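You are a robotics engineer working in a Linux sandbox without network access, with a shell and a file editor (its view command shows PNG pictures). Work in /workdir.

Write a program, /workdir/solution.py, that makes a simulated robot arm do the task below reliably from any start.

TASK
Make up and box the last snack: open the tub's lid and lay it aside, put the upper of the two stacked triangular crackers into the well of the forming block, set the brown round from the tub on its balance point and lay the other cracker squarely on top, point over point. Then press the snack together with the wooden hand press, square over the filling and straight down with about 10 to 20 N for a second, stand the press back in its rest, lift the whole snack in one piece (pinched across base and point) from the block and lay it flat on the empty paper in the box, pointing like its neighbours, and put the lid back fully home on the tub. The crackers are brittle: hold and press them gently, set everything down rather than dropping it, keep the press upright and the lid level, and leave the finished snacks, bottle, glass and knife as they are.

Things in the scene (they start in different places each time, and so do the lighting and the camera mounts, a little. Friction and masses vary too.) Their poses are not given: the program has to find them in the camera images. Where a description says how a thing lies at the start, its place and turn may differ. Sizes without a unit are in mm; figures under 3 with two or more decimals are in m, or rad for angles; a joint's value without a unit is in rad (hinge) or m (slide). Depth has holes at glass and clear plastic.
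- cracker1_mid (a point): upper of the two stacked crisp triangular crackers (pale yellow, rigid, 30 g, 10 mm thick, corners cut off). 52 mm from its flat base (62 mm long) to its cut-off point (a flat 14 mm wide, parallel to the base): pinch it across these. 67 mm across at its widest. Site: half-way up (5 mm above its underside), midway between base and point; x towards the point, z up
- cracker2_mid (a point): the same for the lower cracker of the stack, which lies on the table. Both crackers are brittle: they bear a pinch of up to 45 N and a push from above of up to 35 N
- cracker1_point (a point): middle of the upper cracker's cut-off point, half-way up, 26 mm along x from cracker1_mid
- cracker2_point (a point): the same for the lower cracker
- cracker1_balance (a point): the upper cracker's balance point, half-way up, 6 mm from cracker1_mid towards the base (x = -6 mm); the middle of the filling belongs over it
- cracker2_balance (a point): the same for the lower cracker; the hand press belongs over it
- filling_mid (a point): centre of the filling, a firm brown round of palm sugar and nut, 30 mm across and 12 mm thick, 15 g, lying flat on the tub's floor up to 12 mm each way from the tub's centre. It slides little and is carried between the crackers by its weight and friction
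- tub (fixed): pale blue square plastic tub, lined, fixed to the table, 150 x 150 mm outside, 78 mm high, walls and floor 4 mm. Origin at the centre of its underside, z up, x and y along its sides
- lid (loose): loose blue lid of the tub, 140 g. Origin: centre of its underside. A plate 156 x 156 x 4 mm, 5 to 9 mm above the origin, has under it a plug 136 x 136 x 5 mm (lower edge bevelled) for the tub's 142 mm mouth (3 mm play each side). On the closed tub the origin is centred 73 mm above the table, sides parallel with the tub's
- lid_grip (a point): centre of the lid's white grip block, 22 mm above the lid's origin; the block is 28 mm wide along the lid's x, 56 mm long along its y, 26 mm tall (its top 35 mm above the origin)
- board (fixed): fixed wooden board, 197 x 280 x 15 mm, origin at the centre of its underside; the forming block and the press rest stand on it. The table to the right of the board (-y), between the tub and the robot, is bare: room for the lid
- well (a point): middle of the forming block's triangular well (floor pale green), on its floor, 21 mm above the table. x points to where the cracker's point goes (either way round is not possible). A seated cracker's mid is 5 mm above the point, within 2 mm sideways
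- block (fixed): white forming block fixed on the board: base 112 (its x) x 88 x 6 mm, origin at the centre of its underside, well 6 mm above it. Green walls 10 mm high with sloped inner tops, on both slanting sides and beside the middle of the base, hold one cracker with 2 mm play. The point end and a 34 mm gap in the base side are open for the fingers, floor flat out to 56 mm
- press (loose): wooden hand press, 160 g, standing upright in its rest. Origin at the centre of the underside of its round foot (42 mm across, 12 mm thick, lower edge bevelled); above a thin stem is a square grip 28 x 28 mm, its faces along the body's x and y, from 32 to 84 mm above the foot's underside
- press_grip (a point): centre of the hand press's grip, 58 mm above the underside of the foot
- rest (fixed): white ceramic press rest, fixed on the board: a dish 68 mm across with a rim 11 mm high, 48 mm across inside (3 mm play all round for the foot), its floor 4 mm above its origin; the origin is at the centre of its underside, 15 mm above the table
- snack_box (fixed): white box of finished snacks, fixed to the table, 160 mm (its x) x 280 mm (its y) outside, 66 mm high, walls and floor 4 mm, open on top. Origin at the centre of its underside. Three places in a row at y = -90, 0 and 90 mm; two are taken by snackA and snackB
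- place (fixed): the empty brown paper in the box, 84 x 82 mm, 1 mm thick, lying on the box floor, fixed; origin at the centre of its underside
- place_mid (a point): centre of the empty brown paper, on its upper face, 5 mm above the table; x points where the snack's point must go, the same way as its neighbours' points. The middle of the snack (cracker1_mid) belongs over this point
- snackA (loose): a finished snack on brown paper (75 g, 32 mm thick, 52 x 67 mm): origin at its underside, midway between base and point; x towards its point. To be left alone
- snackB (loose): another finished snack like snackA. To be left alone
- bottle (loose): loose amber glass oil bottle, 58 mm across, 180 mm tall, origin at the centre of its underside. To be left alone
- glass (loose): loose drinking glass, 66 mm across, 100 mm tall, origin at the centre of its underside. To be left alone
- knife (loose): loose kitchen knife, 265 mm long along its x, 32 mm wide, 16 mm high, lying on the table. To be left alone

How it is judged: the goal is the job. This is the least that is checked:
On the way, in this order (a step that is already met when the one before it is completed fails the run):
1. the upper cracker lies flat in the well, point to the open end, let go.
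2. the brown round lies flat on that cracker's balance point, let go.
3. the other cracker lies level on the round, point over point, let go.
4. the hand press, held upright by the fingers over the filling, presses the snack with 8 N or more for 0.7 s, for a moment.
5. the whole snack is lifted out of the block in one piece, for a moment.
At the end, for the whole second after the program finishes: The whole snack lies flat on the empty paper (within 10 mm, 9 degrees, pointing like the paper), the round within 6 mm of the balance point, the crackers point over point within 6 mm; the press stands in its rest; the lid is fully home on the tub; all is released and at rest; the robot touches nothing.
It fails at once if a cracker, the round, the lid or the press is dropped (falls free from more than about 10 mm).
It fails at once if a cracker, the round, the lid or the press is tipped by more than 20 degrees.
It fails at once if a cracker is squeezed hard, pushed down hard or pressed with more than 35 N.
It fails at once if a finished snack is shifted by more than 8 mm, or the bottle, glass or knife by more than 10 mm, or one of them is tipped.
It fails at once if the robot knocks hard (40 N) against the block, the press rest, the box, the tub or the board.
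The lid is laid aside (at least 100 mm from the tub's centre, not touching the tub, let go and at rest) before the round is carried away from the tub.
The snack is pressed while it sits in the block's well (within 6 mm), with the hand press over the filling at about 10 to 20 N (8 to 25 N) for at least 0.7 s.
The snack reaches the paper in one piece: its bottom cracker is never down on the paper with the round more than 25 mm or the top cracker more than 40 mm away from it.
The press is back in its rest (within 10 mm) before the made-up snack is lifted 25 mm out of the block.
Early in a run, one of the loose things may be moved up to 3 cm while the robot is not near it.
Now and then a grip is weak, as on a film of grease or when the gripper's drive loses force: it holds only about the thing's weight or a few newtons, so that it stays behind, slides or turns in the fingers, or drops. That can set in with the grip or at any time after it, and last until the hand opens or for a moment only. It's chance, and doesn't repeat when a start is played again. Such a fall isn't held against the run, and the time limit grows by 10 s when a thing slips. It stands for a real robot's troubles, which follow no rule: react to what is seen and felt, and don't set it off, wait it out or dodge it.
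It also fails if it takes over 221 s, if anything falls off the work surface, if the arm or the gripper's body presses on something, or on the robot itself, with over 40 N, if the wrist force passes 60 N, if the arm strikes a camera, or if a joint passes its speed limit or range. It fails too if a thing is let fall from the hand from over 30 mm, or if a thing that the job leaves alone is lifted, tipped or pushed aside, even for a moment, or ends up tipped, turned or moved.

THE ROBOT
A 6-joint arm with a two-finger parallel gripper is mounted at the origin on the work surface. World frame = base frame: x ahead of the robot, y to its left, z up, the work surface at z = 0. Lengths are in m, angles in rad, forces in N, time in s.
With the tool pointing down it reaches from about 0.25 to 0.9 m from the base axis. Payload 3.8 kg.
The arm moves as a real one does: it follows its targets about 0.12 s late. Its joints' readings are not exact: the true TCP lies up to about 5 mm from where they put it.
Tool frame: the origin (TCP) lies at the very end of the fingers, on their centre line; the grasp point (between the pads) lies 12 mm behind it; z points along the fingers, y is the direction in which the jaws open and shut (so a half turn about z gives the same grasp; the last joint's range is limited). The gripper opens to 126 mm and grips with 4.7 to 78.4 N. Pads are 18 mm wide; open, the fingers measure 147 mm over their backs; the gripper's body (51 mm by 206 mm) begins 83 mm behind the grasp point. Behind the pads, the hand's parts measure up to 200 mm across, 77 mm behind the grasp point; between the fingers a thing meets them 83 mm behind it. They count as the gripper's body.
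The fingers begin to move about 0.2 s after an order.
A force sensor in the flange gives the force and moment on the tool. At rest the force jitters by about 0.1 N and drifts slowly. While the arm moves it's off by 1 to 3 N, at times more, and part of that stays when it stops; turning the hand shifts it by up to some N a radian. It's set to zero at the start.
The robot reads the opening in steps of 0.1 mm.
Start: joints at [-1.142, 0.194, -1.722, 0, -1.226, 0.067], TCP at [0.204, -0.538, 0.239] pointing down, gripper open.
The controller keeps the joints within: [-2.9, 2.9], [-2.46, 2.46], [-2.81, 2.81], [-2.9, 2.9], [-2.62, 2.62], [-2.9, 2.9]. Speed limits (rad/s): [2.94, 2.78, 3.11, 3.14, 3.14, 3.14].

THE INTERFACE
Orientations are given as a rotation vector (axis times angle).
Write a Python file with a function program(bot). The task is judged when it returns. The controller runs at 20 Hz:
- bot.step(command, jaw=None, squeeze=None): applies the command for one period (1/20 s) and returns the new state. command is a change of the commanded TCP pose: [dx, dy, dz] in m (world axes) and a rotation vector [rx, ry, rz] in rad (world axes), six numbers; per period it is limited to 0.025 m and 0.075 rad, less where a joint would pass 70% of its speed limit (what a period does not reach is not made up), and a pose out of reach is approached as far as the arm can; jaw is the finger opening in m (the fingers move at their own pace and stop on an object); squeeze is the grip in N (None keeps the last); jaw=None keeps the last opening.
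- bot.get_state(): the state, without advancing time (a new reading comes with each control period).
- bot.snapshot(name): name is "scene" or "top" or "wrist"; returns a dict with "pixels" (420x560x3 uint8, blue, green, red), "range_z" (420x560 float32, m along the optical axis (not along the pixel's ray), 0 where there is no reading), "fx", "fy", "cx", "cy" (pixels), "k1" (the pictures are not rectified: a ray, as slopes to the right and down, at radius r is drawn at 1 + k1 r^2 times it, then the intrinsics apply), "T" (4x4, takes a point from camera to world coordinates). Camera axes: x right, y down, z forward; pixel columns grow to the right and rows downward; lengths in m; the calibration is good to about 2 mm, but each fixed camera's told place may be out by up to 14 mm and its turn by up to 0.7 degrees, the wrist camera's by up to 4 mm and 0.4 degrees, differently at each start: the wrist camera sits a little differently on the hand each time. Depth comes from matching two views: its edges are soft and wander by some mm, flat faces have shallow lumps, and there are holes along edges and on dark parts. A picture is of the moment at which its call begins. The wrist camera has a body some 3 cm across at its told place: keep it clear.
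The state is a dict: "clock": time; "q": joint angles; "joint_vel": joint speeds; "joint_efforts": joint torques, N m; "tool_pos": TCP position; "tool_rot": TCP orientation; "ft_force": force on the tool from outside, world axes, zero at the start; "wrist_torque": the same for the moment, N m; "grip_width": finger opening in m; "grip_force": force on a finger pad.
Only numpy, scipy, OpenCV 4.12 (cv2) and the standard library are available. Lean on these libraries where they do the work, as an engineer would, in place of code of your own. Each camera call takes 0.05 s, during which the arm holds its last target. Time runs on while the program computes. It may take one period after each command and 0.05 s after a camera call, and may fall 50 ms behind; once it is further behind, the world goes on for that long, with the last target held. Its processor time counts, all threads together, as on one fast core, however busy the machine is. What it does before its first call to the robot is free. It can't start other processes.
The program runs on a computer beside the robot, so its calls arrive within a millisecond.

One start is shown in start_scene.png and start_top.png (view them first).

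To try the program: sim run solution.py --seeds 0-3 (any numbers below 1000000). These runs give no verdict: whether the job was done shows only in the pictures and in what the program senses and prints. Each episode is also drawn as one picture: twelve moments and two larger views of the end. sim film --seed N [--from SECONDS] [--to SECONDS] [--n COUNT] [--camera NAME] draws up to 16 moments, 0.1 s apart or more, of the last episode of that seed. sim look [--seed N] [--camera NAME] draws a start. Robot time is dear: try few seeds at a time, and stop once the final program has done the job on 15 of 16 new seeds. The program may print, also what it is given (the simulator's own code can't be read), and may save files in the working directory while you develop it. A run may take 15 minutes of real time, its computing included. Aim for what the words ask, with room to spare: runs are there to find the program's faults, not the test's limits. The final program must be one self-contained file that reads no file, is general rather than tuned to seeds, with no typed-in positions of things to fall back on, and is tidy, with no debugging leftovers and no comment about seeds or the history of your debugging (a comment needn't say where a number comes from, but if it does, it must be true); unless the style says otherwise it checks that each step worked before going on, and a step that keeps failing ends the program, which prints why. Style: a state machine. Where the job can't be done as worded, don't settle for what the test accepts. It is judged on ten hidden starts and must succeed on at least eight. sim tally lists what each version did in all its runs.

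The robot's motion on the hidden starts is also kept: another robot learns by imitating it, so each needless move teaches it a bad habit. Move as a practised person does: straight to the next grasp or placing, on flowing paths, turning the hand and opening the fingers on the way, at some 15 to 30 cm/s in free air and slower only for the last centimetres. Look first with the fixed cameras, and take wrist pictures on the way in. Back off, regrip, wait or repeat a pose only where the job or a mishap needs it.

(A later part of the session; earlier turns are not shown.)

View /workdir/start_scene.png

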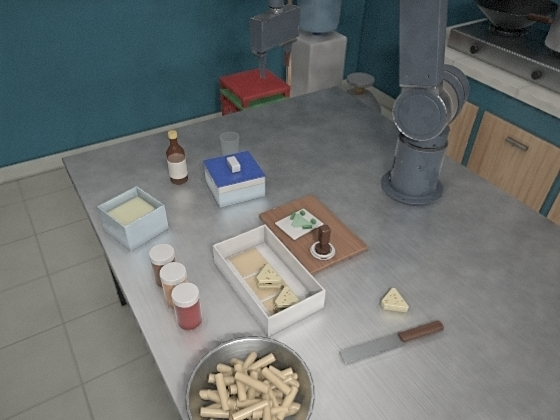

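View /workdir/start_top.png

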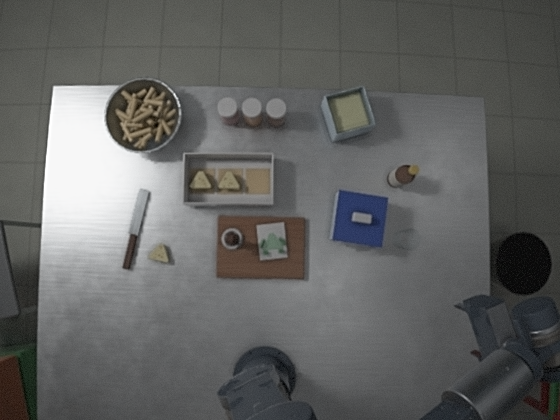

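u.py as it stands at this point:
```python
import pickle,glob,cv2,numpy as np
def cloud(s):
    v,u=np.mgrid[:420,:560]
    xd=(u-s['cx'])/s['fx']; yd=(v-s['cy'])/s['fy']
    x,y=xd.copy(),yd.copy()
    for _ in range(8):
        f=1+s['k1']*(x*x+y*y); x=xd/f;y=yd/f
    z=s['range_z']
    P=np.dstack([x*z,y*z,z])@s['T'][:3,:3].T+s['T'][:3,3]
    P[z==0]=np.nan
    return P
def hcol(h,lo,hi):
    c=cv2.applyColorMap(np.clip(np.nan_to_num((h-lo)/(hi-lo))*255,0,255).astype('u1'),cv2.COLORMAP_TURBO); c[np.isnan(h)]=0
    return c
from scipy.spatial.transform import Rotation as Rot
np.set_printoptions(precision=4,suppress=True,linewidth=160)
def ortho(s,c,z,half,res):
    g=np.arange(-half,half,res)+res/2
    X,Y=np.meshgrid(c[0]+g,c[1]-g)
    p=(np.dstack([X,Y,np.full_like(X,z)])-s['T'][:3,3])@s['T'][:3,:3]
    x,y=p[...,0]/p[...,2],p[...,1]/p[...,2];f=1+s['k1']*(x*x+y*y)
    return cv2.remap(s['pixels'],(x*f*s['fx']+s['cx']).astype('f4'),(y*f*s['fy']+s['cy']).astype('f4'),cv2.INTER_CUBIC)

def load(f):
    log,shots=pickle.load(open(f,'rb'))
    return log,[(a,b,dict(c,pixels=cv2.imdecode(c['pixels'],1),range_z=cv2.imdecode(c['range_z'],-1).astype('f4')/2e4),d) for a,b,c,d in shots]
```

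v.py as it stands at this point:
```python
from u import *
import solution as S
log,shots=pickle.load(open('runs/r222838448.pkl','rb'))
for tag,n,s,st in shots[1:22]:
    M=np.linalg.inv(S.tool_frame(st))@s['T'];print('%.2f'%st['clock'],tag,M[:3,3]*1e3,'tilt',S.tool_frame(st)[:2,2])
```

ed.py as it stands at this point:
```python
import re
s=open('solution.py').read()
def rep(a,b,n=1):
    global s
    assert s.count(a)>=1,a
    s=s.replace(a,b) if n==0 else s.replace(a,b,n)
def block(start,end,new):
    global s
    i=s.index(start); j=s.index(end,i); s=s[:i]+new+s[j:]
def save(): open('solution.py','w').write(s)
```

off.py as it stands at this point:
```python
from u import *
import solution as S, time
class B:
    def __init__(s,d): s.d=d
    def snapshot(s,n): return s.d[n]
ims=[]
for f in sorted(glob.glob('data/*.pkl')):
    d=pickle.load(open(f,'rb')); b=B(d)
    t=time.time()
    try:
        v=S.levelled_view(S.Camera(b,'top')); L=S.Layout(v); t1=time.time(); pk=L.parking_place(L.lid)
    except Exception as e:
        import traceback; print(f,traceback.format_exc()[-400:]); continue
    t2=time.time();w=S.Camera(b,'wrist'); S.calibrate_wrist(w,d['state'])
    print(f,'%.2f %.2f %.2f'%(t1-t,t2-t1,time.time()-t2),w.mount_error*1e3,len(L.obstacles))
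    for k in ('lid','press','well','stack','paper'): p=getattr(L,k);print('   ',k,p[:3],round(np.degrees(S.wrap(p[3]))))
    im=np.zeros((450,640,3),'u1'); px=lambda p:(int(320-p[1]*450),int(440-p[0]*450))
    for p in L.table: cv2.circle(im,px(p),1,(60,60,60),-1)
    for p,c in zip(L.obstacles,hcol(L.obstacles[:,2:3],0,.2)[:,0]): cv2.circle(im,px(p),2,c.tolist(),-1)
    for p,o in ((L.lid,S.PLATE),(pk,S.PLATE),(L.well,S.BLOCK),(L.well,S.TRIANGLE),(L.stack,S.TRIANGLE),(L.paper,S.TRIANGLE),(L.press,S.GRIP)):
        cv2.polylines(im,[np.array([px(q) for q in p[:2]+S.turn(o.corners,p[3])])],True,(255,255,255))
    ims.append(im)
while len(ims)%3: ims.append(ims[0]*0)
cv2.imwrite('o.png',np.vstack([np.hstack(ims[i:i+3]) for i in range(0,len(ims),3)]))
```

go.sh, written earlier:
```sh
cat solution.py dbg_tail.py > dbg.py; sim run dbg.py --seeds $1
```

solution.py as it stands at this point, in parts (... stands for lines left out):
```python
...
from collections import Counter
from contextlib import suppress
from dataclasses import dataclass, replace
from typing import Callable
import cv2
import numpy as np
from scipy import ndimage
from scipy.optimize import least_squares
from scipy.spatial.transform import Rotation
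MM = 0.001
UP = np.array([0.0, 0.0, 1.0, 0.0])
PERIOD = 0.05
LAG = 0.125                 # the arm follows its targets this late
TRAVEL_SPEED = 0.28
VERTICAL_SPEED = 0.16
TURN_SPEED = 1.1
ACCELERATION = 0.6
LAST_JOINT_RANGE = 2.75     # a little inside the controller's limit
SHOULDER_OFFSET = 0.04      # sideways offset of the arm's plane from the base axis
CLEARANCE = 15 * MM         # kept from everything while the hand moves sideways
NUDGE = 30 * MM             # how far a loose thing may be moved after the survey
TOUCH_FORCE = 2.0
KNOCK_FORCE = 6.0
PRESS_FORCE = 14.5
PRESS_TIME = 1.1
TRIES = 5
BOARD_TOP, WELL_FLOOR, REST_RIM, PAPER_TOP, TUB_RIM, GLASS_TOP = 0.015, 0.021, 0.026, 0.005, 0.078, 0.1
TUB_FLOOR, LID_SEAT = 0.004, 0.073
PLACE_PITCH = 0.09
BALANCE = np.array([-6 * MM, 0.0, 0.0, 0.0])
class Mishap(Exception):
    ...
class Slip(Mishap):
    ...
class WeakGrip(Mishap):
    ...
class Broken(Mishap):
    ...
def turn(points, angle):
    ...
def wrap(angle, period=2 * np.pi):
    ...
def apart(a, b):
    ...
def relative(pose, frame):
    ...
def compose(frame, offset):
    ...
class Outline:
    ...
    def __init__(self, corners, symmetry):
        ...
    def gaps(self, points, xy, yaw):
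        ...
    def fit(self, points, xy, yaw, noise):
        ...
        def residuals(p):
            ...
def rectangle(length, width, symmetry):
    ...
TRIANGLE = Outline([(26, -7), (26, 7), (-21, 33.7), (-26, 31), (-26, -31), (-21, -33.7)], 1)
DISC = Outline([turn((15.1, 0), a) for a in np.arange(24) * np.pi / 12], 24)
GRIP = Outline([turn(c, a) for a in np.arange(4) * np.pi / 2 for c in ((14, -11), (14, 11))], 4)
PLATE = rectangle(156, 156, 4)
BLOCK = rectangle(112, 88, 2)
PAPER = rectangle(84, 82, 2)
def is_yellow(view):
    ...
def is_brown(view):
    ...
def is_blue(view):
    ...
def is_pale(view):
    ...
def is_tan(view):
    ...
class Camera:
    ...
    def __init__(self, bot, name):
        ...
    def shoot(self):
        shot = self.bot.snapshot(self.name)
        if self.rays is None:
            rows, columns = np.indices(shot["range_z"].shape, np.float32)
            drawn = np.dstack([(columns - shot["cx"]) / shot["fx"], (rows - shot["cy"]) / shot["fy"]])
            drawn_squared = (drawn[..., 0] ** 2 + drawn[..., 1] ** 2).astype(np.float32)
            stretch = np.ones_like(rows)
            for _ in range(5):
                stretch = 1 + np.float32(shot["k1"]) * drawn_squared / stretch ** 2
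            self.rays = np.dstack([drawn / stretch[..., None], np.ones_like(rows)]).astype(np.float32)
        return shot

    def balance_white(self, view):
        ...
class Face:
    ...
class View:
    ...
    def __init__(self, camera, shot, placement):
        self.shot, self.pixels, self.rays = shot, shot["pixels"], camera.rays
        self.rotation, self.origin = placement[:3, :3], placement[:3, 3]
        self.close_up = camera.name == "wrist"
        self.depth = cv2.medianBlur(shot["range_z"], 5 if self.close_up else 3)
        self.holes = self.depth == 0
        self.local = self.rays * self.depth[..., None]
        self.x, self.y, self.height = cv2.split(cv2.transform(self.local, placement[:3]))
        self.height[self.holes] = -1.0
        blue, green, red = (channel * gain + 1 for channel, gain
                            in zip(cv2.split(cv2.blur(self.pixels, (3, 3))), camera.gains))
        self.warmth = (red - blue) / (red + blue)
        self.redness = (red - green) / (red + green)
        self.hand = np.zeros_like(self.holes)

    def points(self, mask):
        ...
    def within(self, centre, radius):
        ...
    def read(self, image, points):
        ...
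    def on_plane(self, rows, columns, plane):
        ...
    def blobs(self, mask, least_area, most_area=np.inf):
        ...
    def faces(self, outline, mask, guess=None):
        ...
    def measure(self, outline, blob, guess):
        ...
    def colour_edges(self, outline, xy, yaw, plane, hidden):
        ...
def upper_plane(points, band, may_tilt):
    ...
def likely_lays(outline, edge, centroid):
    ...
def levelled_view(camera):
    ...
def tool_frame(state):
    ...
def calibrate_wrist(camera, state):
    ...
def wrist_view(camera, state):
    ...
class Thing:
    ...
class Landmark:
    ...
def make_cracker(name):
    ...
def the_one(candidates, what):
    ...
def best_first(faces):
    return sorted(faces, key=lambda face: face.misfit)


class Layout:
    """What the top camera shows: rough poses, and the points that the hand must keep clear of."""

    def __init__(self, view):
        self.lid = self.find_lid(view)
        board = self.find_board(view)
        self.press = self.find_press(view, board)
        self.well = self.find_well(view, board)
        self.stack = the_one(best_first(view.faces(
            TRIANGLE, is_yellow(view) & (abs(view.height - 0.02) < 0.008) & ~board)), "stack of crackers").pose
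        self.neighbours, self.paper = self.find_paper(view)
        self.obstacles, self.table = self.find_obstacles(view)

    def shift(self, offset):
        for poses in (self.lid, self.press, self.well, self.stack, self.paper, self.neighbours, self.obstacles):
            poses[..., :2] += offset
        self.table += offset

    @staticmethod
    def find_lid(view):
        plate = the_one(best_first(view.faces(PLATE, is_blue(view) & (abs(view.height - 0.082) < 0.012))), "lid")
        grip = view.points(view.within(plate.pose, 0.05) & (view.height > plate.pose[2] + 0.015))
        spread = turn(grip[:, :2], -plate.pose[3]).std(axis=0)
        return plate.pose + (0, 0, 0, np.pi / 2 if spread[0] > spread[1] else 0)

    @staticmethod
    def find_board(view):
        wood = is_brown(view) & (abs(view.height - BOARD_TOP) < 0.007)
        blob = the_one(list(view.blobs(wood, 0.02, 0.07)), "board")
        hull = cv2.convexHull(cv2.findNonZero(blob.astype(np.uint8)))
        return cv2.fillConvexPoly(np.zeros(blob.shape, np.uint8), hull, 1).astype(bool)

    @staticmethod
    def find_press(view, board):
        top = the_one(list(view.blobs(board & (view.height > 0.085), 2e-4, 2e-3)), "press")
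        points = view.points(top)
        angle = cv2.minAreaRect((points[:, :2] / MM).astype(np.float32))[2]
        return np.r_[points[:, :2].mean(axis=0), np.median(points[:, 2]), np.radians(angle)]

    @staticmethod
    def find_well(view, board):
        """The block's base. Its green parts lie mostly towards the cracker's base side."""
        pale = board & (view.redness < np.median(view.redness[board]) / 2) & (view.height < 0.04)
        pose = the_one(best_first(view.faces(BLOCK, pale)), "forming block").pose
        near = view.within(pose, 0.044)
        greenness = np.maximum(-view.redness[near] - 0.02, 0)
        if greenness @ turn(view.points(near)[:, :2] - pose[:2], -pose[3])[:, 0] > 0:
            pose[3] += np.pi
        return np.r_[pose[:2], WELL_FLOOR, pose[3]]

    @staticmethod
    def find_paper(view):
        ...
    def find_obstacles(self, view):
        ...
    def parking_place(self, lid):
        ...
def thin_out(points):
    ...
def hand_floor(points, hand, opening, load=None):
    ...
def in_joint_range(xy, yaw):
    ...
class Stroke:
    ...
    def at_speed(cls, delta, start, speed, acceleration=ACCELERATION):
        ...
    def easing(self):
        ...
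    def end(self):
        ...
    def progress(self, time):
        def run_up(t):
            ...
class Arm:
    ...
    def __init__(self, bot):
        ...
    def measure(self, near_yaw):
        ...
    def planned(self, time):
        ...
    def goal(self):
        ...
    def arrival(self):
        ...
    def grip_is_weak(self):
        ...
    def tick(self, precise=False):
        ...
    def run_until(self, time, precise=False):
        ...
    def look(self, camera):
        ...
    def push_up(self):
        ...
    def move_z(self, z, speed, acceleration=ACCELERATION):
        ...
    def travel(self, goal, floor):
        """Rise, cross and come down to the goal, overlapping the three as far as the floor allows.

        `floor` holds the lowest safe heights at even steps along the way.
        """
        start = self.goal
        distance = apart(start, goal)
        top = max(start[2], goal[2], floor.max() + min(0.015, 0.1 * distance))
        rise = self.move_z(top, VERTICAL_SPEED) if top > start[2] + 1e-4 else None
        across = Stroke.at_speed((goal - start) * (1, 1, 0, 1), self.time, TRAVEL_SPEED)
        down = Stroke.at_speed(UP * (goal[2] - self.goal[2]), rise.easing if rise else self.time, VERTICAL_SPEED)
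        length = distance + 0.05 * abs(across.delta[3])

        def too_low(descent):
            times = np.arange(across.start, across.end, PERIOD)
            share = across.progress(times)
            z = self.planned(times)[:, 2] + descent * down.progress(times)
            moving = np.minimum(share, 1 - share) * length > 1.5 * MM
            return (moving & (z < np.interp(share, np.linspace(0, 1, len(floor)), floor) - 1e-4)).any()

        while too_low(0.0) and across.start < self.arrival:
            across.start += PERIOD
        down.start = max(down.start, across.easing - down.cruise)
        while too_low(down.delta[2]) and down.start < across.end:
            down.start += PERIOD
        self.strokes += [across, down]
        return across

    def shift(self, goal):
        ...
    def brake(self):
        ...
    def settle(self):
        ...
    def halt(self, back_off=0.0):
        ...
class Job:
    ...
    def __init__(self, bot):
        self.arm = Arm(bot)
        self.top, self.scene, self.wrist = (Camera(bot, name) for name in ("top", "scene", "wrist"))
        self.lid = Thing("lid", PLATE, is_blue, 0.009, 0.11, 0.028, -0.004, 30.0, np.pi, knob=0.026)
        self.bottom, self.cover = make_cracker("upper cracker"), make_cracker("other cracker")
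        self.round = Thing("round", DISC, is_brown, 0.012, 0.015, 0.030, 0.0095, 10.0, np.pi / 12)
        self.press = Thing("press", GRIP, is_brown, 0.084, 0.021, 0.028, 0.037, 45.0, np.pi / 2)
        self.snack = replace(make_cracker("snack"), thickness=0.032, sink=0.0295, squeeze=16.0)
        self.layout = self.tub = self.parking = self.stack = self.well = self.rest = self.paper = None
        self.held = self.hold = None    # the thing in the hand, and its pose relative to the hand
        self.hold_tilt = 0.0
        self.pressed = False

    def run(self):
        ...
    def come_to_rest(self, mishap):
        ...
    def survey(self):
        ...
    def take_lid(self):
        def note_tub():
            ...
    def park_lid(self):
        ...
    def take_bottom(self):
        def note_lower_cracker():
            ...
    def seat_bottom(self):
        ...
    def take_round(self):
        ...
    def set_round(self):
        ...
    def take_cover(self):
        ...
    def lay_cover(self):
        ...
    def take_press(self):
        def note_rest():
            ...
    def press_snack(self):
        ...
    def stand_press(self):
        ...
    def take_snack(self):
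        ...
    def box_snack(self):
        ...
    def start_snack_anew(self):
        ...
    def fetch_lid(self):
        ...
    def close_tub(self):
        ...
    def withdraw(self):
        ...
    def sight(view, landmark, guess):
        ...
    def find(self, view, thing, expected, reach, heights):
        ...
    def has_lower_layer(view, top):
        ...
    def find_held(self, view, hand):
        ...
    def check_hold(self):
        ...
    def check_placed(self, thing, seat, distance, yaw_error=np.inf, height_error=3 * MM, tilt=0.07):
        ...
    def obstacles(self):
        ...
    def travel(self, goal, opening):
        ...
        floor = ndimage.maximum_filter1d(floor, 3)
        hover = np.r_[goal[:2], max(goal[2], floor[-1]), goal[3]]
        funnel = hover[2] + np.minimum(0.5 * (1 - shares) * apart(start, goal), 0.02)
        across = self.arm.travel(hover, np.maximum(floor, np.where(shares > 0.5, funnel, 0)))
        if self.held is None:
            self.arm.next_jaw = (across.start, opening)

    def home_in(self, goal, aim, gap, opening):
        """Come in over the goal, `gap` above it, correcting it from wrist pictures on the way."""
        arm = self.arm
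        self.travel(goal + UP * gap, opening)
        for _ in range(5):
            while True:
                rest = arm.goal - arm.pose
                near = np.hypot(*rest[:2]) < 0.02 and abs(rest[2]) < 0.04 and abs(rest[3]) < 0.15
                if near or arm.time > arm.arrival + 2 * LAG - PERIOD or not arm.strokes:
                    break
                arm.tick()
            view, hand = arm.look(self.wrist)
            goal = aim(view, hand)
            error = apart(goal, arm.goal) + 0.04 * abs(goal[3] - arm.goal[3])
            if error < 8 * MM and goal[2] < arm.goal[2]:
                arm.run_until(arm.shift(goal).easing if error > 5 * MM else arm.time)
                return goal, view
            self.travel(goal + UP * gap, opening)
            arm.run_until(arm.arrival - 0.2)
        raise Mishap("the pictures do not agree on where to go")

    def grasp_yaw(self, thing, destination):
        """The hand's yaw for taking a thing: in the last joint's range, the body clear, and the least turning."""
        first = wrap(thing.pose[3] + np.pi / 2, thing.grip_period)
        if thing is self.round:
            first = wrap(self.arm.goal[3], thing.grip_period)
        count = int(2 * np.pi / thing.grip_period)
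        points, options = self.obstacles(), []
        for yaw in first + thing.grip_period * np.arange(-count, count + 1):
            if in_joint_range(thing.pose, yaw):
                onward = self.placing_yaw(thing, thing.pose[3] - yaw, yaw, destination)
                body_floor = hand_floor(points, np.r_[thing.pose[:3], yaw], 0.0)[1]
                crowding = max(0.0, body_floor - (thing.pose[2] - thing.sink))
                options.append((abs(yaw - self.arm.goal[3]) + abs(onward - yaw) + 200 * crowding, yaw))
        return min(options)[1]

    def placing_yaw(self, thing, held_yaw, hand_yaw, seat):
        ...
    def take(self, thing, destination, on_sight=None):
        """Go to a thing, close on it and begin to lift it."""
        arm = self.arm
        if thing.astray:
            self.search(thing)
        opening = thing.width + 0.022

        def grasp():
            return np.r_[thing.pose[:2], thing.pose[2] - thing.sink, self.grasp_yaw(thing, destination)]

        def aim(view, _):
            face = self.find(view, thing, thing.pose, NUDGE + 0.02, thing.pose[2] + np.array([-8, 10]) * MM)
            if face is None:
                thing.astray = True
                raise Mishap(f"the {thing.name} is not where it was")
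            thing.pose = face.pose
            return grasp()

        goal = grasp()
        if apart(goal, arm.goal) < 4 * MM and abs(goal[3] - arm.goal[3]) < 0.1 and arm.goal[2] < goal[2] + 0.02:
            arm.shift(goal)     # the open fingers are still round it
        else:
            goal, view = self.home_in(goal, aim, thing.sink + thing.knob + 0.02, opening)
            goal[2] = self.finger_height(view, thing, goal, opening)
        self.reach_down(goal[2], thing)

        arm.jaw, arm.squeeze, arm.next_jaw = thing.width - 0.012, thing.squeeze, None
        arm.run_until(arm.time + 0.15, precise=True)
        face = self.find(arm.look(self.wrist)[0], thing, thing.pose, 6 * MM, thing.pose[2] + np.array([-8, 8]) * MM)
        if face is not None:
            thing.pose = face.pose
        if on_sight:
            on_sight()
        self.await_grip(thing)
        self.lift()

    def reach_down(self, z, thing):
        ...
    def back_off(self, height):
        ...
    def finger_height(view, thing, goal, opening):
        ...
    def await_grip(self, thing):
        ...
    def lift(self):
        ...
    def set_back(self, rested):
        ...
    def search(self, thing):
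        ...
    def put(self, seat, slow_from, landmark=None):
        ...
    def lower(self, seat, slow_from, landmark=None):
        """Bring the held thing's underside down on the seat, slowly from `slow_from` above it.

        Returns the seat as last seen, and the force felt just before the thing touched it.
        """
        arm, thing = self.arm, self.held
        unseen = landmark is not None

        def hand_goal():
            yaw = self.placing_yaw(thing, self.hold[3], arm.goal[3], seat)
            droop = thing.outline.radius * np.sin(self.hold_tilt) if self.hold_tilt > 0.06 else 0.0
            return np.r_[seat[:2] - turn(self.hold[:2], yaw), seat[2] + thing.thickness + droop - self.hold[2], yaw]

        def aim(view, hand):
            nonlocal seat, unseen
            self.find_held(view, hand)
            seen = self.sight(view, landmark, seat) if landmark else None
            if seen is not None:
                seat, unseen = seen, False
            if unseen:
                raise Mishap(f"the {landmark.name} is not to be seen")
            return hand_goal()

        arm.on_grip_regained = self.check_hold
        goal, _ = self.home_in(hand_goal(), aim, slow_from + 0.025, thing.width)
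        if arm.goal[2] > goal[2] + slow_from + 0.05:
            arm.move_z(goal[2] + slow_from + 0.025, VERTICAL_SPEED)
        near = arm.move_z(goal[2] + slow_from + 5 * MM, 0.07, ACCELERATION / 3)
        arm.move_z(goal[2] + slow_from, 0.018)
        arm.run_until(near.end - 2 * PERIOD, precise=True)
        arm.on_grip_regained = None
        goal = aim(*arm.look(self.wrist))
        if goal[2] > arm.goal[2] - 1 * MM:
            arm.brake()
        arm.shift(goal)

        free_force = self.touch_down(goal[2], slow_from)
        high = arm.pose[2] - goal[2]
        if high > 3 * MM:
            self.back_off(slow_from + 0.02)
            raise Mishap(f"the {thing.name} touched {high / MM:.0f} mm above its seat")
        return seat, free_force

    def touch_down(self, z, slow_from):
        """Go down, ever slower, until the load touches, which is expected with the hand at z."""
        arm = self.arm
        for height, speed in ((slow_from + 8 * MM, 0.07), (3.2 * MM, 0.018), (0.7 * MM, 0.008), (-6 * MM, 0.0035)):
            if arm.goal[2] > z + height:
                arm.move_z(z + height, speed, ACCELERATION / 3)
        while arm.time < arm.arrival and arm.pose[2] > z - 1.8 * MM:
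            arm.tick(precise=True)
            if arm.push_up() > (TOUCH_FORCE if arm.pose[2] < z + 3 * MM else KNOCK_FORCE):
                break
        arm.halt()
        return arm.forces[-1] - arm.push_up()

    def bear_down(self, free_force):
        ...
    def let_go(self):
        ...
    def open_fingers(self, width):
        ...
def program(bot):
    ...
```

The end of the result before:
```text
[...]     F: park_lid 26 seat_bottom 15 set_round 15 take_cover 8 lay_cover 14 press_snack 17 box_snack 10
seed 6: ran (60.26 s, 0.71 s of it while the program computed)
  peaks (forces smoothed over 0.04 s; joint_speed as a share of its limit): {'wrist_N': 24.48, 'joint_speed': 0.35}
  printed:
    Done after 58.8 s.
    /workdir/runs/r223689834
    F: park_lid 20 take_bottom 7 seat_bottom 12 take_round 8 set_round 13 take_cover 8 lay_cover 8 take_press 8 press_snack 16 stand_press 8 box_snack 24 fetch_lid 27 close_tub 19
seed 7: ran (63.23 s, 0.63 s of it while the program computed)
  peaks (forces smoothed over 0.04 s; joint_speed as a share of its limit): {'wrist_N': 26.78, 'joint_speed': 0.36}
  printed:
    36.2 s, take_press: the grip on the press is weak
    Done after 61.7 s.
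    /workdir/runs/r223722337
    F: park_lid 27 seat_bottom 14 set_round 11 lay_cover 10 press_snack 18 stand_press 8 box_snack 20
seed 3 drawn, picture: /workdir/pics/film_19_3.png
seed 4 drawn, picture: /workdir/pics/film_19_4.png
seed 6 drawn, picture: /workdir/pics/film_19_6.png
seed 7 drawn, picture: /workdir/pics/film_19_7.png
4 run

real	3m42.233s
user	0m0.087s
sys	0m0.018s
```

```bash
cd /workdir; grep -h -E "touch_down|check_placed|==" runs/r223676357.txt runs/r223689834.txt | grep -v "== take"; sed -n '/== take_press/,/== stand_press/p' runs/r223722337.txt; tail -22 runs/r223689834.txt
cat > plot.py <<'E'
import sys
from u import *
log,shots=pickle.load(open(sys.argv[1],'rb'))
t=np.array([l[3]['clock'] for l in log]);p=np.array([l[3]['tool_pos'] for l in log]);F=np.array([l[3]['ft_force'] for l in log]);g=np.array([l[3]['grip_force'] for l in log])
v=np.gradient(p,t,axis=0);im=np.full((1300,1900,3),255,'u1');H=t[-1]/2
for k in (0,1):
    X=(t-k*H)/H*1900;y0=650*k
    for s,y,c in ((p[:,2]*1000,250,(0,0,0)),(np.linalg.norm(v,axis=1)*600,470,(255,0,0)),(np.linalg.norm(v[:,:2],axis=1)*600,470,(255,200,0)),(np.linalg.norm(F,axis=1)*4,640,(0,0,255)),(g*2,640,(0,160,0))):
        cv2.polylines(im,[np.c_[X,y0+y-s].astype('i4')],False,c,1,cv2.LINE_AA);cv2.line(im,(0,y0+y),(1900,y0+y),(180,180,180))
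    for i,l in enumerate(log):
        if i==0 or l[0]!=log[i-1][0]: cv2.putText(im,'%s %.0f'%(l[0],t[i]),(int(X[i]),y0+20),0,.5,(0,0,0))
    for s in shots: cv2.circle(im,(int((s[3]['clock']-k*H)/H*1900),y0+478),3,(0,0,0),-1)
cv2.imwrite('o.png',im)
E
python3 plot.py runs/r223689834.pkl
```

View /workdir/o.png

```text
0.0 == survey
4.6 == park_lid
7.81   touch_down dz 0.5 push 13.6 err (-0.5 0.2 0.8 -0.0)
8.11   check_placed (0.6 -0.2 0.5 -0.0)
12.6 == seat_bottom
16.41   touch_down dz -0.3 push 15.0 err (-1.1 -0.3 0.6 -0.0)
16.71   check_placed (-1.2 -0.2 -0.1 -0.0)
20.7 == set_round
24.11   touch_down dz -0.3 push 2.8 err (0.5 0.3 1.0 0.0)
24.41   check_placed (0.8 0.5 -0.2 -2.4)
28.0 == lay_cover
31.16   touch_down dz 0.1 push 11.8 err (-0.4 0.0 0.6 0.0)
31.46   check_placed (-0.6 0.1 0.1 0.0)
34.4 == press_snack
36.81   touch_down dz -0.6 push 2.3 err (-0.0 0.1 0.8 0.0)
38.6 == stand_press
41.36   touch_down dz 0.1 push 14.4 err (-0.2 -0.1 1.4 0.0)
41.66   check_placed (1.5 0.0 -0.0 0.5)
44.8 == box_snack
48.06   touch_down dz -0.2 push 12.9 err (1.2 0.2 1.3 -0.1)
48.36   check_placed (0.4 0.1 -0.2 -1.0)
48.4 == fetch_lid
52.6 == close_tub
56.16   touch_down dz -0.1 push 11.8 err (-0.4 0.0 1.2 0.0)
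56.46   check_placed (0.4 -0.0 0.0 0.0)
56.5 == withdraw
0.0 == survey
4.6 == park_lid
7.78   touch_down dz 0.5 push 13.4 err (-0.4 0.3 0.7 0.0)
8.08   check_placed (-0.5 0.3 0.5 -0.0)
13.9 == seat_bottom
17.63   touch_down dz 0.2 push 7.8 err (-0.4 0.3 0.5 0.0)
17.93   check_placed (-0.8 -0.7 0.2 -360.3)
21.6 == set_round
24.93   touch_down dz -0.2 push 5.8 err (-0.6 0.1 0.4 -0.0)
25.23   check_placed (-1.6 0.9 -0.2 2.8)
28.8 == lay_cover
32.18   touch_down dz -0.2 push 2.0 err (-0.4 -0.7 0.7 -0.1)
32.48   check_placed (-0.5 -0.2 0.2 0.1)
35.4 == press_snack
37.93   touch_down dz -0.5 push 3.5 err (-0.3 -0.2 0.5 -0.0)
39.5 == stand_press
42.38   touch_down dz -0.1 push 3.3 err (0.4 0.3 1.1 0.0)
42.68   check_placed (1.7 0.4 -0.0 1.1)
45.9 == box_snack
49.73   touch_down dz -2.2 push 0.4 err (-0.9 -0.4 1.0 -0.1)
50.03   check_placed (-0.7 -0.0 -0.1 -358.6)
50.0 == fetch_lid
54.2 == close_tub
57.58   touch_down dz -0.0 push 3.1 err (-0.0 0.5 1.1 0.1)
57.88   check_placed (0.0 0.5 -0.0 0.1)
57.9 == withdraw
32.4 == take_press
33.43   find press (444.0 68.8 100.6 78.7) d(4.6 2.1 1.6 -9.5) tilt 0.023 fit 0.42
33.88   find press (444.3 69.1 100.7 77.2) d(0.3 0.3 0.1 -1.5) tilt 0.022 fit 0.46
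35.03   find press (444.3 68.5 100.7 76.8) d(-0.0 -0.6 0.0 -0.4) tilt 0.025 fit 0.34
35.33   await_grip w 27.8 F 44.8 hold(0.2 0.0 37.2 178.0) err (-0.9 0.1 -0.2 0.0)
35.83   find press (443.3 68.6 100.8 76.9) d(0.2 -0.1 -3.8 0.1) tilt 0.016 fit 0.32
36.18   find press (444.7 68.2 100.8 79.6) d(1.6 -0.5 0.1 2.9) tilt 0.022 fit 0.39
!!! 36.2 s, take_press: the grip on the press is weak
36.6 == take_press
37.43   find press (444.5 67.9 100.7 78.5) d(-0.2 -0.3 -0.1 -1.1) tilt 0.037 fit 0.48
37.73   await_grip w 27.8 F 44.7 hold(0.9 0.0 35.1 178.9) err (1.6 0.3 1.9 0.0)
38.13   find press (441.3 66.2 111.3 80.4) d(2.5 0.4 0.3 1.9) tilt 0.031 fit 0.36
38.1 == press_snack
38.93   find press (436.3 -29.2 183.8 78.5) d(-1.8 -0.1 0.1 -1.7) tilt 0.018 fit 0.31
39.53   find press (429.9 -41.2 146.6 79.2) d(0.8 -0.1 -0.0 0.5) tilt 0.028 fit 0.29
40.58   touch_down dz -0.5 push 3.6 err (-0.2 -0.3 0.8 -0.0)
42.08   find press (427.9 -41.6 150.7 78.8) d(0.2 0.1 -0.0 -0.2) tilt 0.035 fit 0.25
42.1 == stand_press
45.88   find snack (429.7 -61.6 65.1 0.0) d(1.5 0.7 0.0 3.0) tilt 0.015 fit 0.32
45.9 == box_snack
47.23   find snack (673.8 39.5 114.9 -2.0) d(-2.3 -0.7 -0.0 -2.8) tilt 0.011 fit 0.29
        sight empty paper(693.2 47.4 2.6 359.8) d(1.9 -3.3 -2.4 -1.3)
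48.23   find snack (692.7 48.7 44.5 1.2) d(1.0 0.4 -0.0 1.3) tilt 0.008 fit 0.26
        sight empty paper(693.3 47.8 3.0 360.1) d(0.2 0.4 0.4 0.3)
49.73   touch_down dz -2.2 push 0.4 err (-0.9 -0.4 1.0 -0.1)
50.03   find snack (692.7 47.8 34.9 1.5) d(0.2 0.4 2.1 1.5) tilt 0.007 fit 0.20
50.03   check_placed (-0.7 -0.0 -0.1 -358.6)
50.0 == fetch_lid
52.33   find lid (394.8 -287.9 7.2 -0.2) d(-1.3 -1.0 -0.1 0.0) tilt 0.007 fit 0.36
53.48   find lid (395.1 -287.2 7.4 -0.1) d(0.4 0.7 0.2 0.1) tilt 0.008 fit 0.23
53.78   await_grip w 27.8 F 30.0 hold(-0.0 0.0 -4.0 -89.9) err (-0.2 -0.3 0.2 -0.0)
54.18   find lid (391.8 -285.1 21.2 -0.1) d(-0.6 0.0 -0.0 -0.0) tilt 0.010 fit 0.19
54.2 == close_tub
55.73   find lid (562.1 -337.2 137.6 0.2) d(0.1 0.0 -0.1 -0.0) tilt 0.012 fit 0.27
56.33   find lid (582.5 -339.7 98.0 0.4) d(-0.0 0.0 0.0 -0.0) tilt 0.009 fit 0.26
57.58   touch_down dz -0.0 push 3.1 err (-0.0 0.5 1.1 0.1)
57.88   find lid (579.2 -338.1 79.8 0.5) d(0.0 -0.0 0.0 0.0) tilt 0.008 fit 0.28
57.88   check_placed (0.0 0.5 -0.0 0.1)
57.9 == withdraw
!!! Done after 58.8 s.
```

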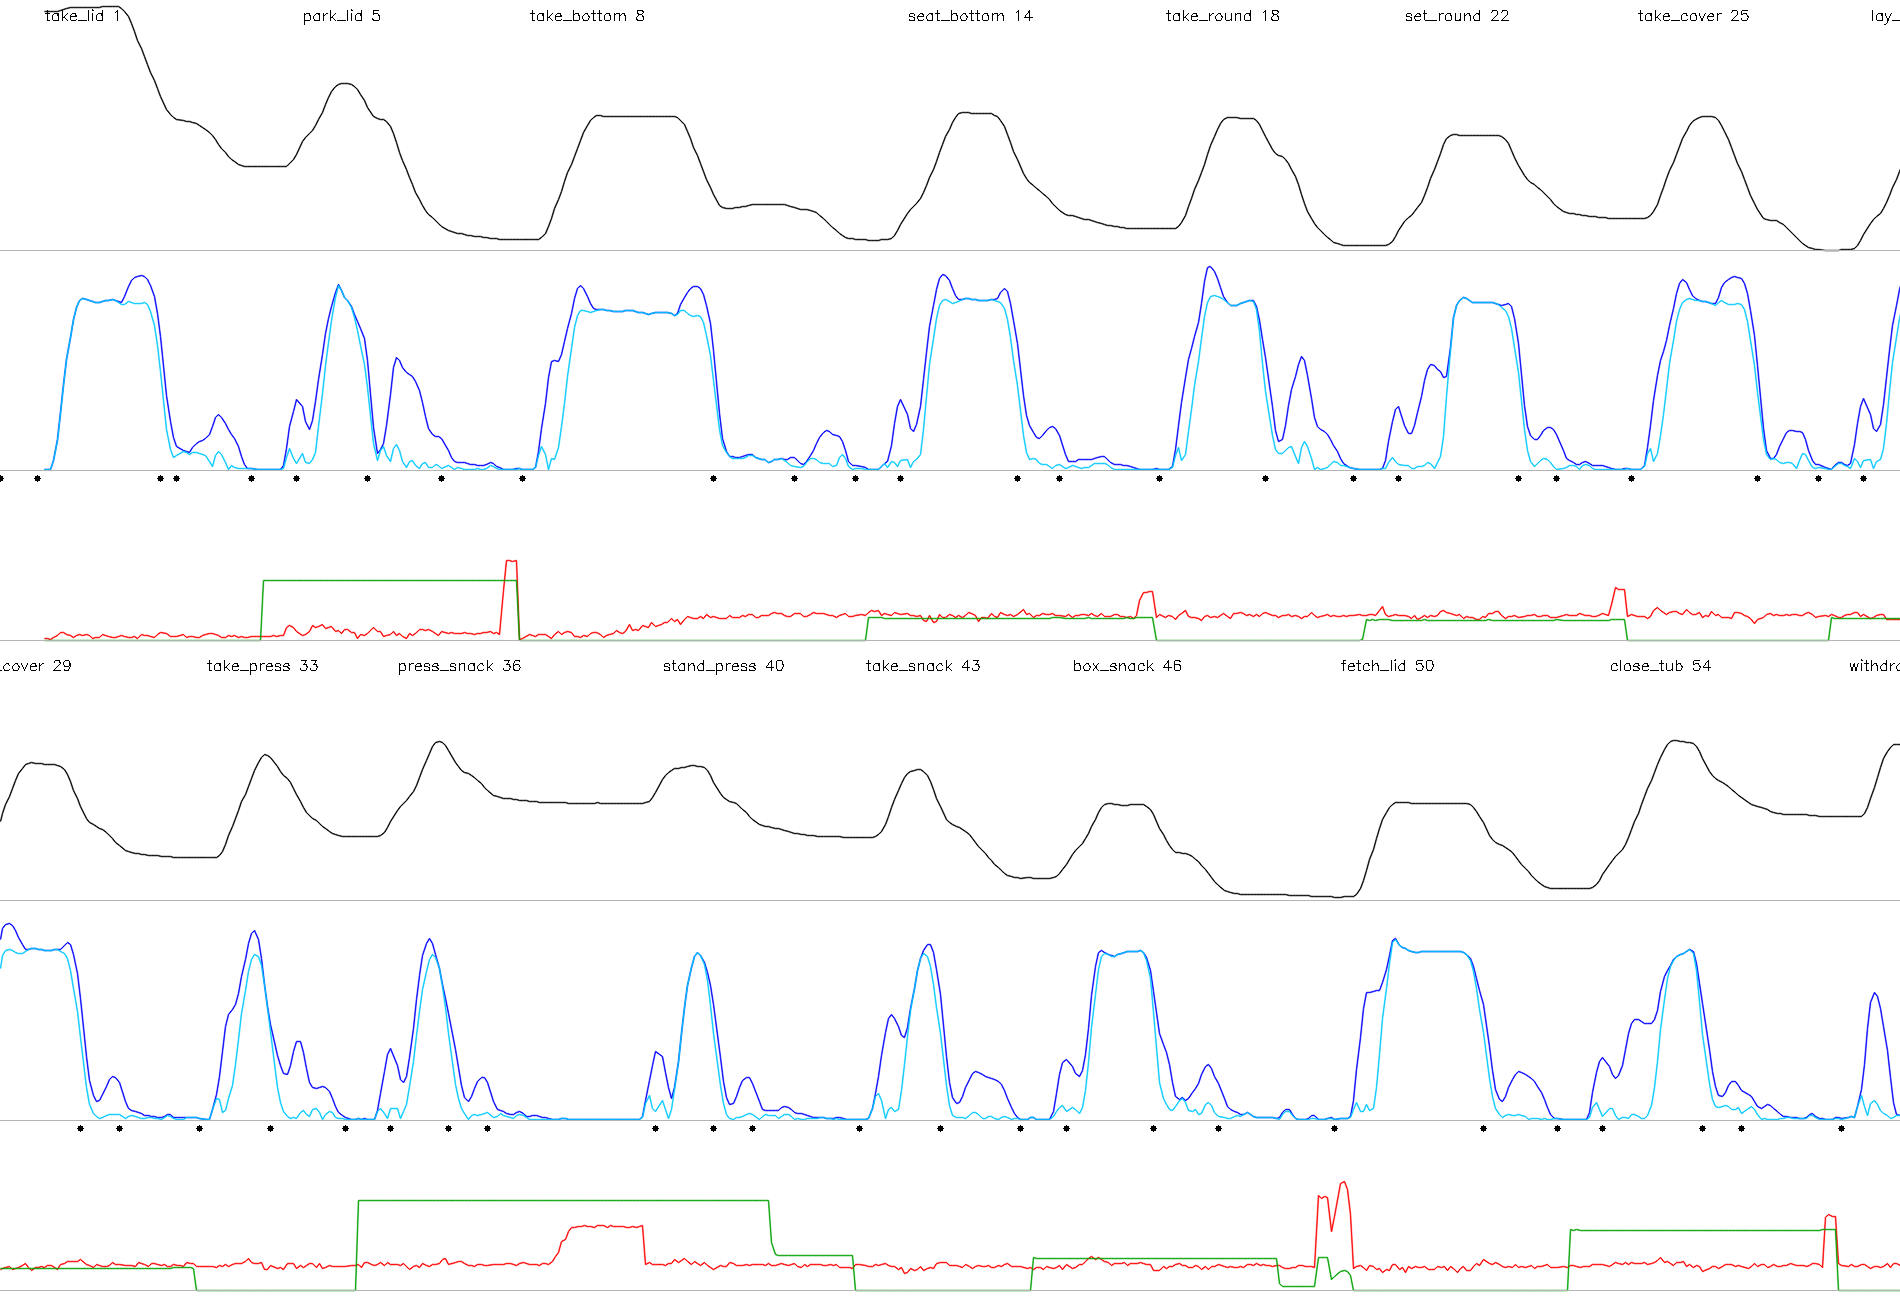

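```bash
cd /workdir; cat > weak.py <<'E'
import sys
from u import *
for f in sys.argv[1:]:
    log,shots=pickle.load(open(f,'rb'))
    t=np.array([l[3]['clock'] for l in log]); out=[];prev=0
    for i,l in enumerate(log[1:],1):
        g,g0=l[3]['grip_force'],log[i-1][3]['grip_force']
        if g0>6 and g<.7*g0 and l[2]<l[3]['grip_width'] and log[i-1][2]==l[2]: out.append('%s@%.1f %.0f->%.0f'%(l[0],t[i],g0,log[min(i+2,len(log)-1)][3]['grip_force']))
    d=np.diff(t); print(f[5:15],out,'stalls',np.round(d[d>.101],2))
E
python3 weak.py runs/*.pkl; grep -h -m1 "find upper" runs/*.txt; cat > v.py <<'E'
from u import *
import solution as S
class B:
    def __init__(s,d): s.d=d
    def snapshot(s,n): return s.d[n]
D=[pickle.load(open(f,'rb')) for f in sorted(glob.glob('data/*.pkl'))]+[{'top':load(f)[1][0][2]} for f in sorted(glob.glob('runs/*.pkl'))]
for d in D:
    v=S.levelled_view(S.Camera(B(d),'top'));L=S.Layout(v);c=S.compose(L.stack,S.BALANCE)
    g=np.arange(-.05,.05,.001);X,Y=np.meshgrid(g,g);P=np.dstack([X+c[0],Y+c[1],X*0+c[2]])
    im=v.pixels.astype('f4');w=v.read((im[...,2]-im[...,0]),P).ravel();Q=P.reshape(-1,3)[:,:2]
    from scipy.optimize import least_squares
    r=[]
    for k in range(3):
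        yaw=c[3]+k*2.094;xy=c[:2]-S.turn(S.TRIANGLE.centroid,yaw)
        def res(p):
            m=.5-.5*np.tanh(S.TRIANGLE.gaps(Q,xy+p[:2]*1e-3,yaw+p[2]*.03)/.004);A=np.c_[m,m*0+1];return A@np.linalg.lstsq(A,w,rcond=None)[0]-w
        R=least_squares(res,[0,0,0.],ftol=1e-3);r.append((round(np.degrees(S.wrap(yaw))),round(R.fun.std(),2)))
    print(r)
E
python3 v.py
```

```text
r223676357 [] stalls []
r223676564 [] stalls [0.15]
r223689834 ['stand_press@41.3 45->17', 'box_snack@49.2 16->2'] stalls []
r223722337 ['take_press@35.4 45->17'] stalls []
10.91   find upper cracker (442.0 353.9 18.6 46.6) d(3.6 2.2 -1.4 -0.9) tilt 0.004 fit 0.48
10.92   find upper cracker (453.8 364.8 18.5 370.4) d(-3.7 -0.7 -0.7 0.5) tilt 0.004 fit 0.45
11.03   find upper cracker (417.0 325.0 18.1 23.6) d(15.7 2.6 -0.7 -122.7) tilt 0.004 fit 0.30
11.28   find upper cracker (419.1 368.1 18.1 13.5) d(6.0 5.3 -0.8 0.8) tilt 0.003 fit 0.36
[(-23, np.float64(3.06)), (97, np.float64(3.45)), (-143, np.float64(3.5))]
[(-29, np.float64(2.19)), (91, np.float64(2.62)), (-149, np.float64(2.58))]
[(10, np.float64(2.56)), (130, np.float64(2.89)), (-110, np.float64(3.03))]
[(49, np.float64(3.21)), (169, np.float64(3.43)), (-71, np.float64(3.7))]
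[(23, np.float64(2.42)), (143, np.float64(2.82)), (-97, np.float64(2.83))]
[(5, np.float64(3.48)), (125, np.float64(3.83)), (-115, np.float64(4.01))]
[(10, np.float64(3.15)), (130, np.float64(3.58)), (-110, np.float64(3.79))]
[(18, np.float64(3.05)), (138, np.float64(3.54)), (-102, np.float64(3.68))]
[(48, np.float64(4.03)), (168, np.float64(4.15)), (-72, np.float64(4.38))]
[(130, np.float64(3.55)), (-110, np.float64(3.65)), (10, np.float64(3.44))]
[(148, np.float64(3.27)), (-92, np.float64(3.25)), (28, np.float64(2.97))]
[(13, np.float64(3.77)), (133, np.float64(4.06)), (-107, np.float64(4.25))]
```

```bash
cd /workdir; cat > e3.py <<'E'
from ed import *
block("        self.stack = the_one(","        self.neighbours,","        self.stack = self.find_stack(view, board)\n")
rep('''    @staticmethod
    def find_paper(view):''','''    @staticmethod
    def find_stack(view, board):
        """The upper cracker. From this far, only its yellow patch is sharp enough to tell point from corners."""
        mask = is_yellow(view) & (abs(view.height - 0.02) < 0.008) & ~board
        centre = compose(the_one(best_first(view.faces(TRIANGLE, mask)), "stack of crackers").pose, BALANCE)
        steps = np.arange(-50, 50, 2) * MM
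        grid = centre[:3] + np.dstack(np.broadcast_arrays(steps, steps[:, None], 0.0))
        blue, _, red = view.read(view.pixels, grid).reshape(-1, 3).astype(float).T

        def pose_for(p):
            return compose(centre + (p[0] * MM, p[1] * MM, 0, p[2]), -BALANCE)

        def mismatch(p):
            pose = pose_for(p)
            patch = np.tanh(TRIANGLE.gaps(grid.reshape(-1, 3)[:, :2], pose[:2], pose[3]) / (4 * MM))
            return np.polyval(np.polyfit(patch, red - blue, 1), patch) - (red - blue)

        fits = [least_squares(mismatch, [0, 0, k * 2 * np.pi / 3], x_scale=[1, 1, 0.03], ftol=1e-3) for k in (-1, 0, 1)]
        return pose_for(min(fits, key=lambda fit: fit.cost).x)

    @staticmethod
    def find_paper(view):''')
rep("down.start = max(down.start, across.easing - down.cruise)","down.start = max(down.start, across.end - down.cruise)      # still under way as the crossing ends")
block("    def home_in(","    def grasp_yaw",'''    def home_in(self, goal, aim, gap, opening):
        """Come in over the goal, `gap` above it, and correct it from a wrist picture taken on the way."""
        arm = self.arm
        for _ in range(4):
            self.travel(goal + UP * gap, opening)
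            deadline = arm.arrival + LAG
            while arm.time < deadline:
                rest = abs(arm.goal - arm.pose)
                if np.hypot(*rest[:2]) < 0.02 and rest[2] < 0.06 and rest[3] < 0.15:
                    break
                arm.tick()
            view, hand = arm.look(self.wrist)
            goal = aim(view, hand)
            error = apart(goal, arm.goal) + 0.03 * abs(goal[3] - arm.goal[3])
            if error < 20 * MM and goal[2] + gap < arm.goal[2] + 5 * MM:
                correction = arm.shift(goal)
                if error > 6 * MM:
                    arm.run_until(correction.easing)
                return goal, view
        raise Mishap("the pictures do not agree on where to go")

''')
rep("thing.sink + thing.knob + 0.02, opening)","thing.sink + thing.knob + CLEARANCE, opening)")
rep("aim, slow_from + 0.025, thing.width)","aim, slow_from + 0.022, thing.width)")
rep("arm.pose[2] > z - 1.8 * MM","arm.pose[2] > z - 1.1 * MM")
rep('''        self.shot, self.pixels, self.rays = shot, shot["pixels"], camera.rays
''','''        self.shot, self.pixels, self.rays = shot, shot["pixels"], camera.rays
''')
rep('''        return shot

    def balance''','''        if self.name == "wrist":    # the lowest rows show only the gripper's body
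            shot = dict(shot, pixels=shot["pixels"][:WRIST_ROWS], range_z=shot["range_z"][:WRIST_ROWS])
            self.rays = self.rays[:WRIST_ROWS]
        return shot

    def balance''')
rep("TRIES = 5","TRIES = 5\nWRIST_ROWS = 360")
rep('''self.top, self.scene, self.wrist = (Camera(bot, name) for name in ("top", "scene", "wrist"))''','''self.top, self.wrist = Camera(bot, "top"), Camera(bot, "wrist")''')
save()
E
python3 e3.py; python3 off.py | grep -E "stack|data|Err"; rm runs/*; time sh go.sh 8-13; python3 weak.py runs/*.pkl
```

```text
data/s0_1115.pkl 0.44 0.03 0.05 [-1.4801 -2.8455 -1.    ] 2690
    stack [0.4777 0.2327 0.0187] -24
data/s1_1258.pkl 0.50 0.03 0.05 [-1.6483  1.0081 -2.8   ] 2603
    stack [0.4333 0.3284 0.0194] -28
data/t1799222327952.pkl 0.49 0.04 0.05 [ 1.2345 -0.2743  2.2   ] 2707
    stack [0.4517 0.3688 0.0195] 8
data/t1799222328858.pkl 0.50 0.03 0.05 [ 0.8429 -0.0739 -3.1   ] 2775
    stack [0.4427 0.3546 0.0183] 46
data/t1799222329085.pkl 0.44 0.03 0.05 [ 0.102   1.0345 -3.9   ] 3031
    stack [0.4075 0.3318 0.0182] 24
data/t1799222330234.pkl 0.52 0.02 0.05 [2.969  0.7605 0.7   ] 2854
    stack [0.517  0.3341 0.0195] 10
data/t1799222340092.pkl 0.37 0.02 0.04 [ 0.4208 -1.193  -2.3   ] 2882
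    stack [0.4033 0.3652 0.0191] 11
data/v1799222155735.pkl 0.49 0.02 0.05 [-2.438   0.3238 -0.9   ] 2849
    stack [0.3925 0.286  0.0193] 14
seed 8: ran (63.93 s, 0.48 s of it while the program computed)
  peaks (forces smoothed over 0.04 s; joint_speed as a share of its limit): {'wrist_N': 18.7, 'joint_speed': 0.42}
  printed:
    48.2 s, take_snack: the grip on the snack is weak
    Done after 62.5 s.
    /workdir/runs/r224050545
    F: park_lid 13 seat_bottom 9 set_round 9 lay_cover 11 press_snack 16 stand_press 7 take_snack 21 close_tub 13
seed 9: ran (62.33 s, 0.58 s of it while the program computed)
  peaks (forces smoothed over 0.04 s; joint_speed as a share of its limit): {'wrist_N': 18.75, 'joint_speed': 0.24}
  printed:
    Done after 60.8 s.
    /workdir/runs/r224047509
    F: park_lid 21 seat_bottom 8 set_round 8 press_snack 14 stand_press 7 box_snack 19
seed 10: ran (63.33 s, 0.57 s of it while the program computed)
  peaks (forces smoothed over 0.04 s; joint_speed as a share of its limit): {'wrist_N': 25.29, 'joint_speed': 0.29}
  printed:
    Done after 61.8 s.
    /workdir/runs/r224001405
    F: park_lid 20 seat_bottom 12 set_round 11 take_cover 7 lay_cover 18 press_snack 26 stand_press 12 box_snack 13
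seed 11: ran (56.07 s, 0.52 s of it while the program computed)
  peaks (forces smoothed over 0.04 s; joint_speed as a share of its limit): {'wrist_N': 18.83, 'joint_speed': 0.32}
  printed:
    Done after 54.6 s.
    /workdir/runs/r224030146
    F: park_lid 7 seat_bottom 17 set_round 11 lay_cover 8 press_snack 13 box_snack 20 close_tub 11
seed 12: ran (61.16 s, 0.26 s of it while the program computed)
  peaks (forces smoothed over 0.04 s; joint_speed as a share of its limit): {'wrist_N': 19.28, 'joint_speed': 0.27}
  printed:
    45.5 s, take_snack: the grip on the snack is weak
    Done after 59.6 s.
    /workdir/runs/r224175008
    F: park_lid 19 seat_bottom 12 set_round 10 press_snack 11 stand_press 11 take_snack 15 box_snack 20 close_tub 17
seed 13: ran (61.59 s, 0.29 s of it while the program computed)
  peaks (forces smoothed over 0.04 s; joint_speed as a share of its limit): {'wrist_N': 14.68, 'joint_speed': 0.47}
  printed:
    20.8 s, take_round: the grip on the round is weak
    Done after 60.1 s.
    /workdir/runs/r224202839
    F: seat_bottom 9 take_round 15 set_round 10 lay_cover 15 press_snack 12 stand_press 11 box_snack 11
seed 8 drawn, picture: /workdir/pics/film_25_8.png
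seed 9 drawn, picture: /workdir/pics/film_25_9.png
seed 10 drawn, picture: /workdir/pics/film_25_10.png
seed 11 drawn, picture: /workdir/pics/film_25_11.png
seed 12 drawn, picture: /workdir/pics/film_25_12.png
seed 13 drawn, picture: /workdir/pics/film_25_13.png
6 run
r224001405 [] stalls []
r224030146 [] stalls []
r224047509 [] stalls []
r224050545 ['take_snack@45.9 16->8'] stalls []
r224175008 ['take_snack@43.5 16->4'] stalls []
r224202839 ['take_round@20.1 10->1'] stalls []

real	6m25.388s
user	0m0.087s
sys	0m0.029s
```

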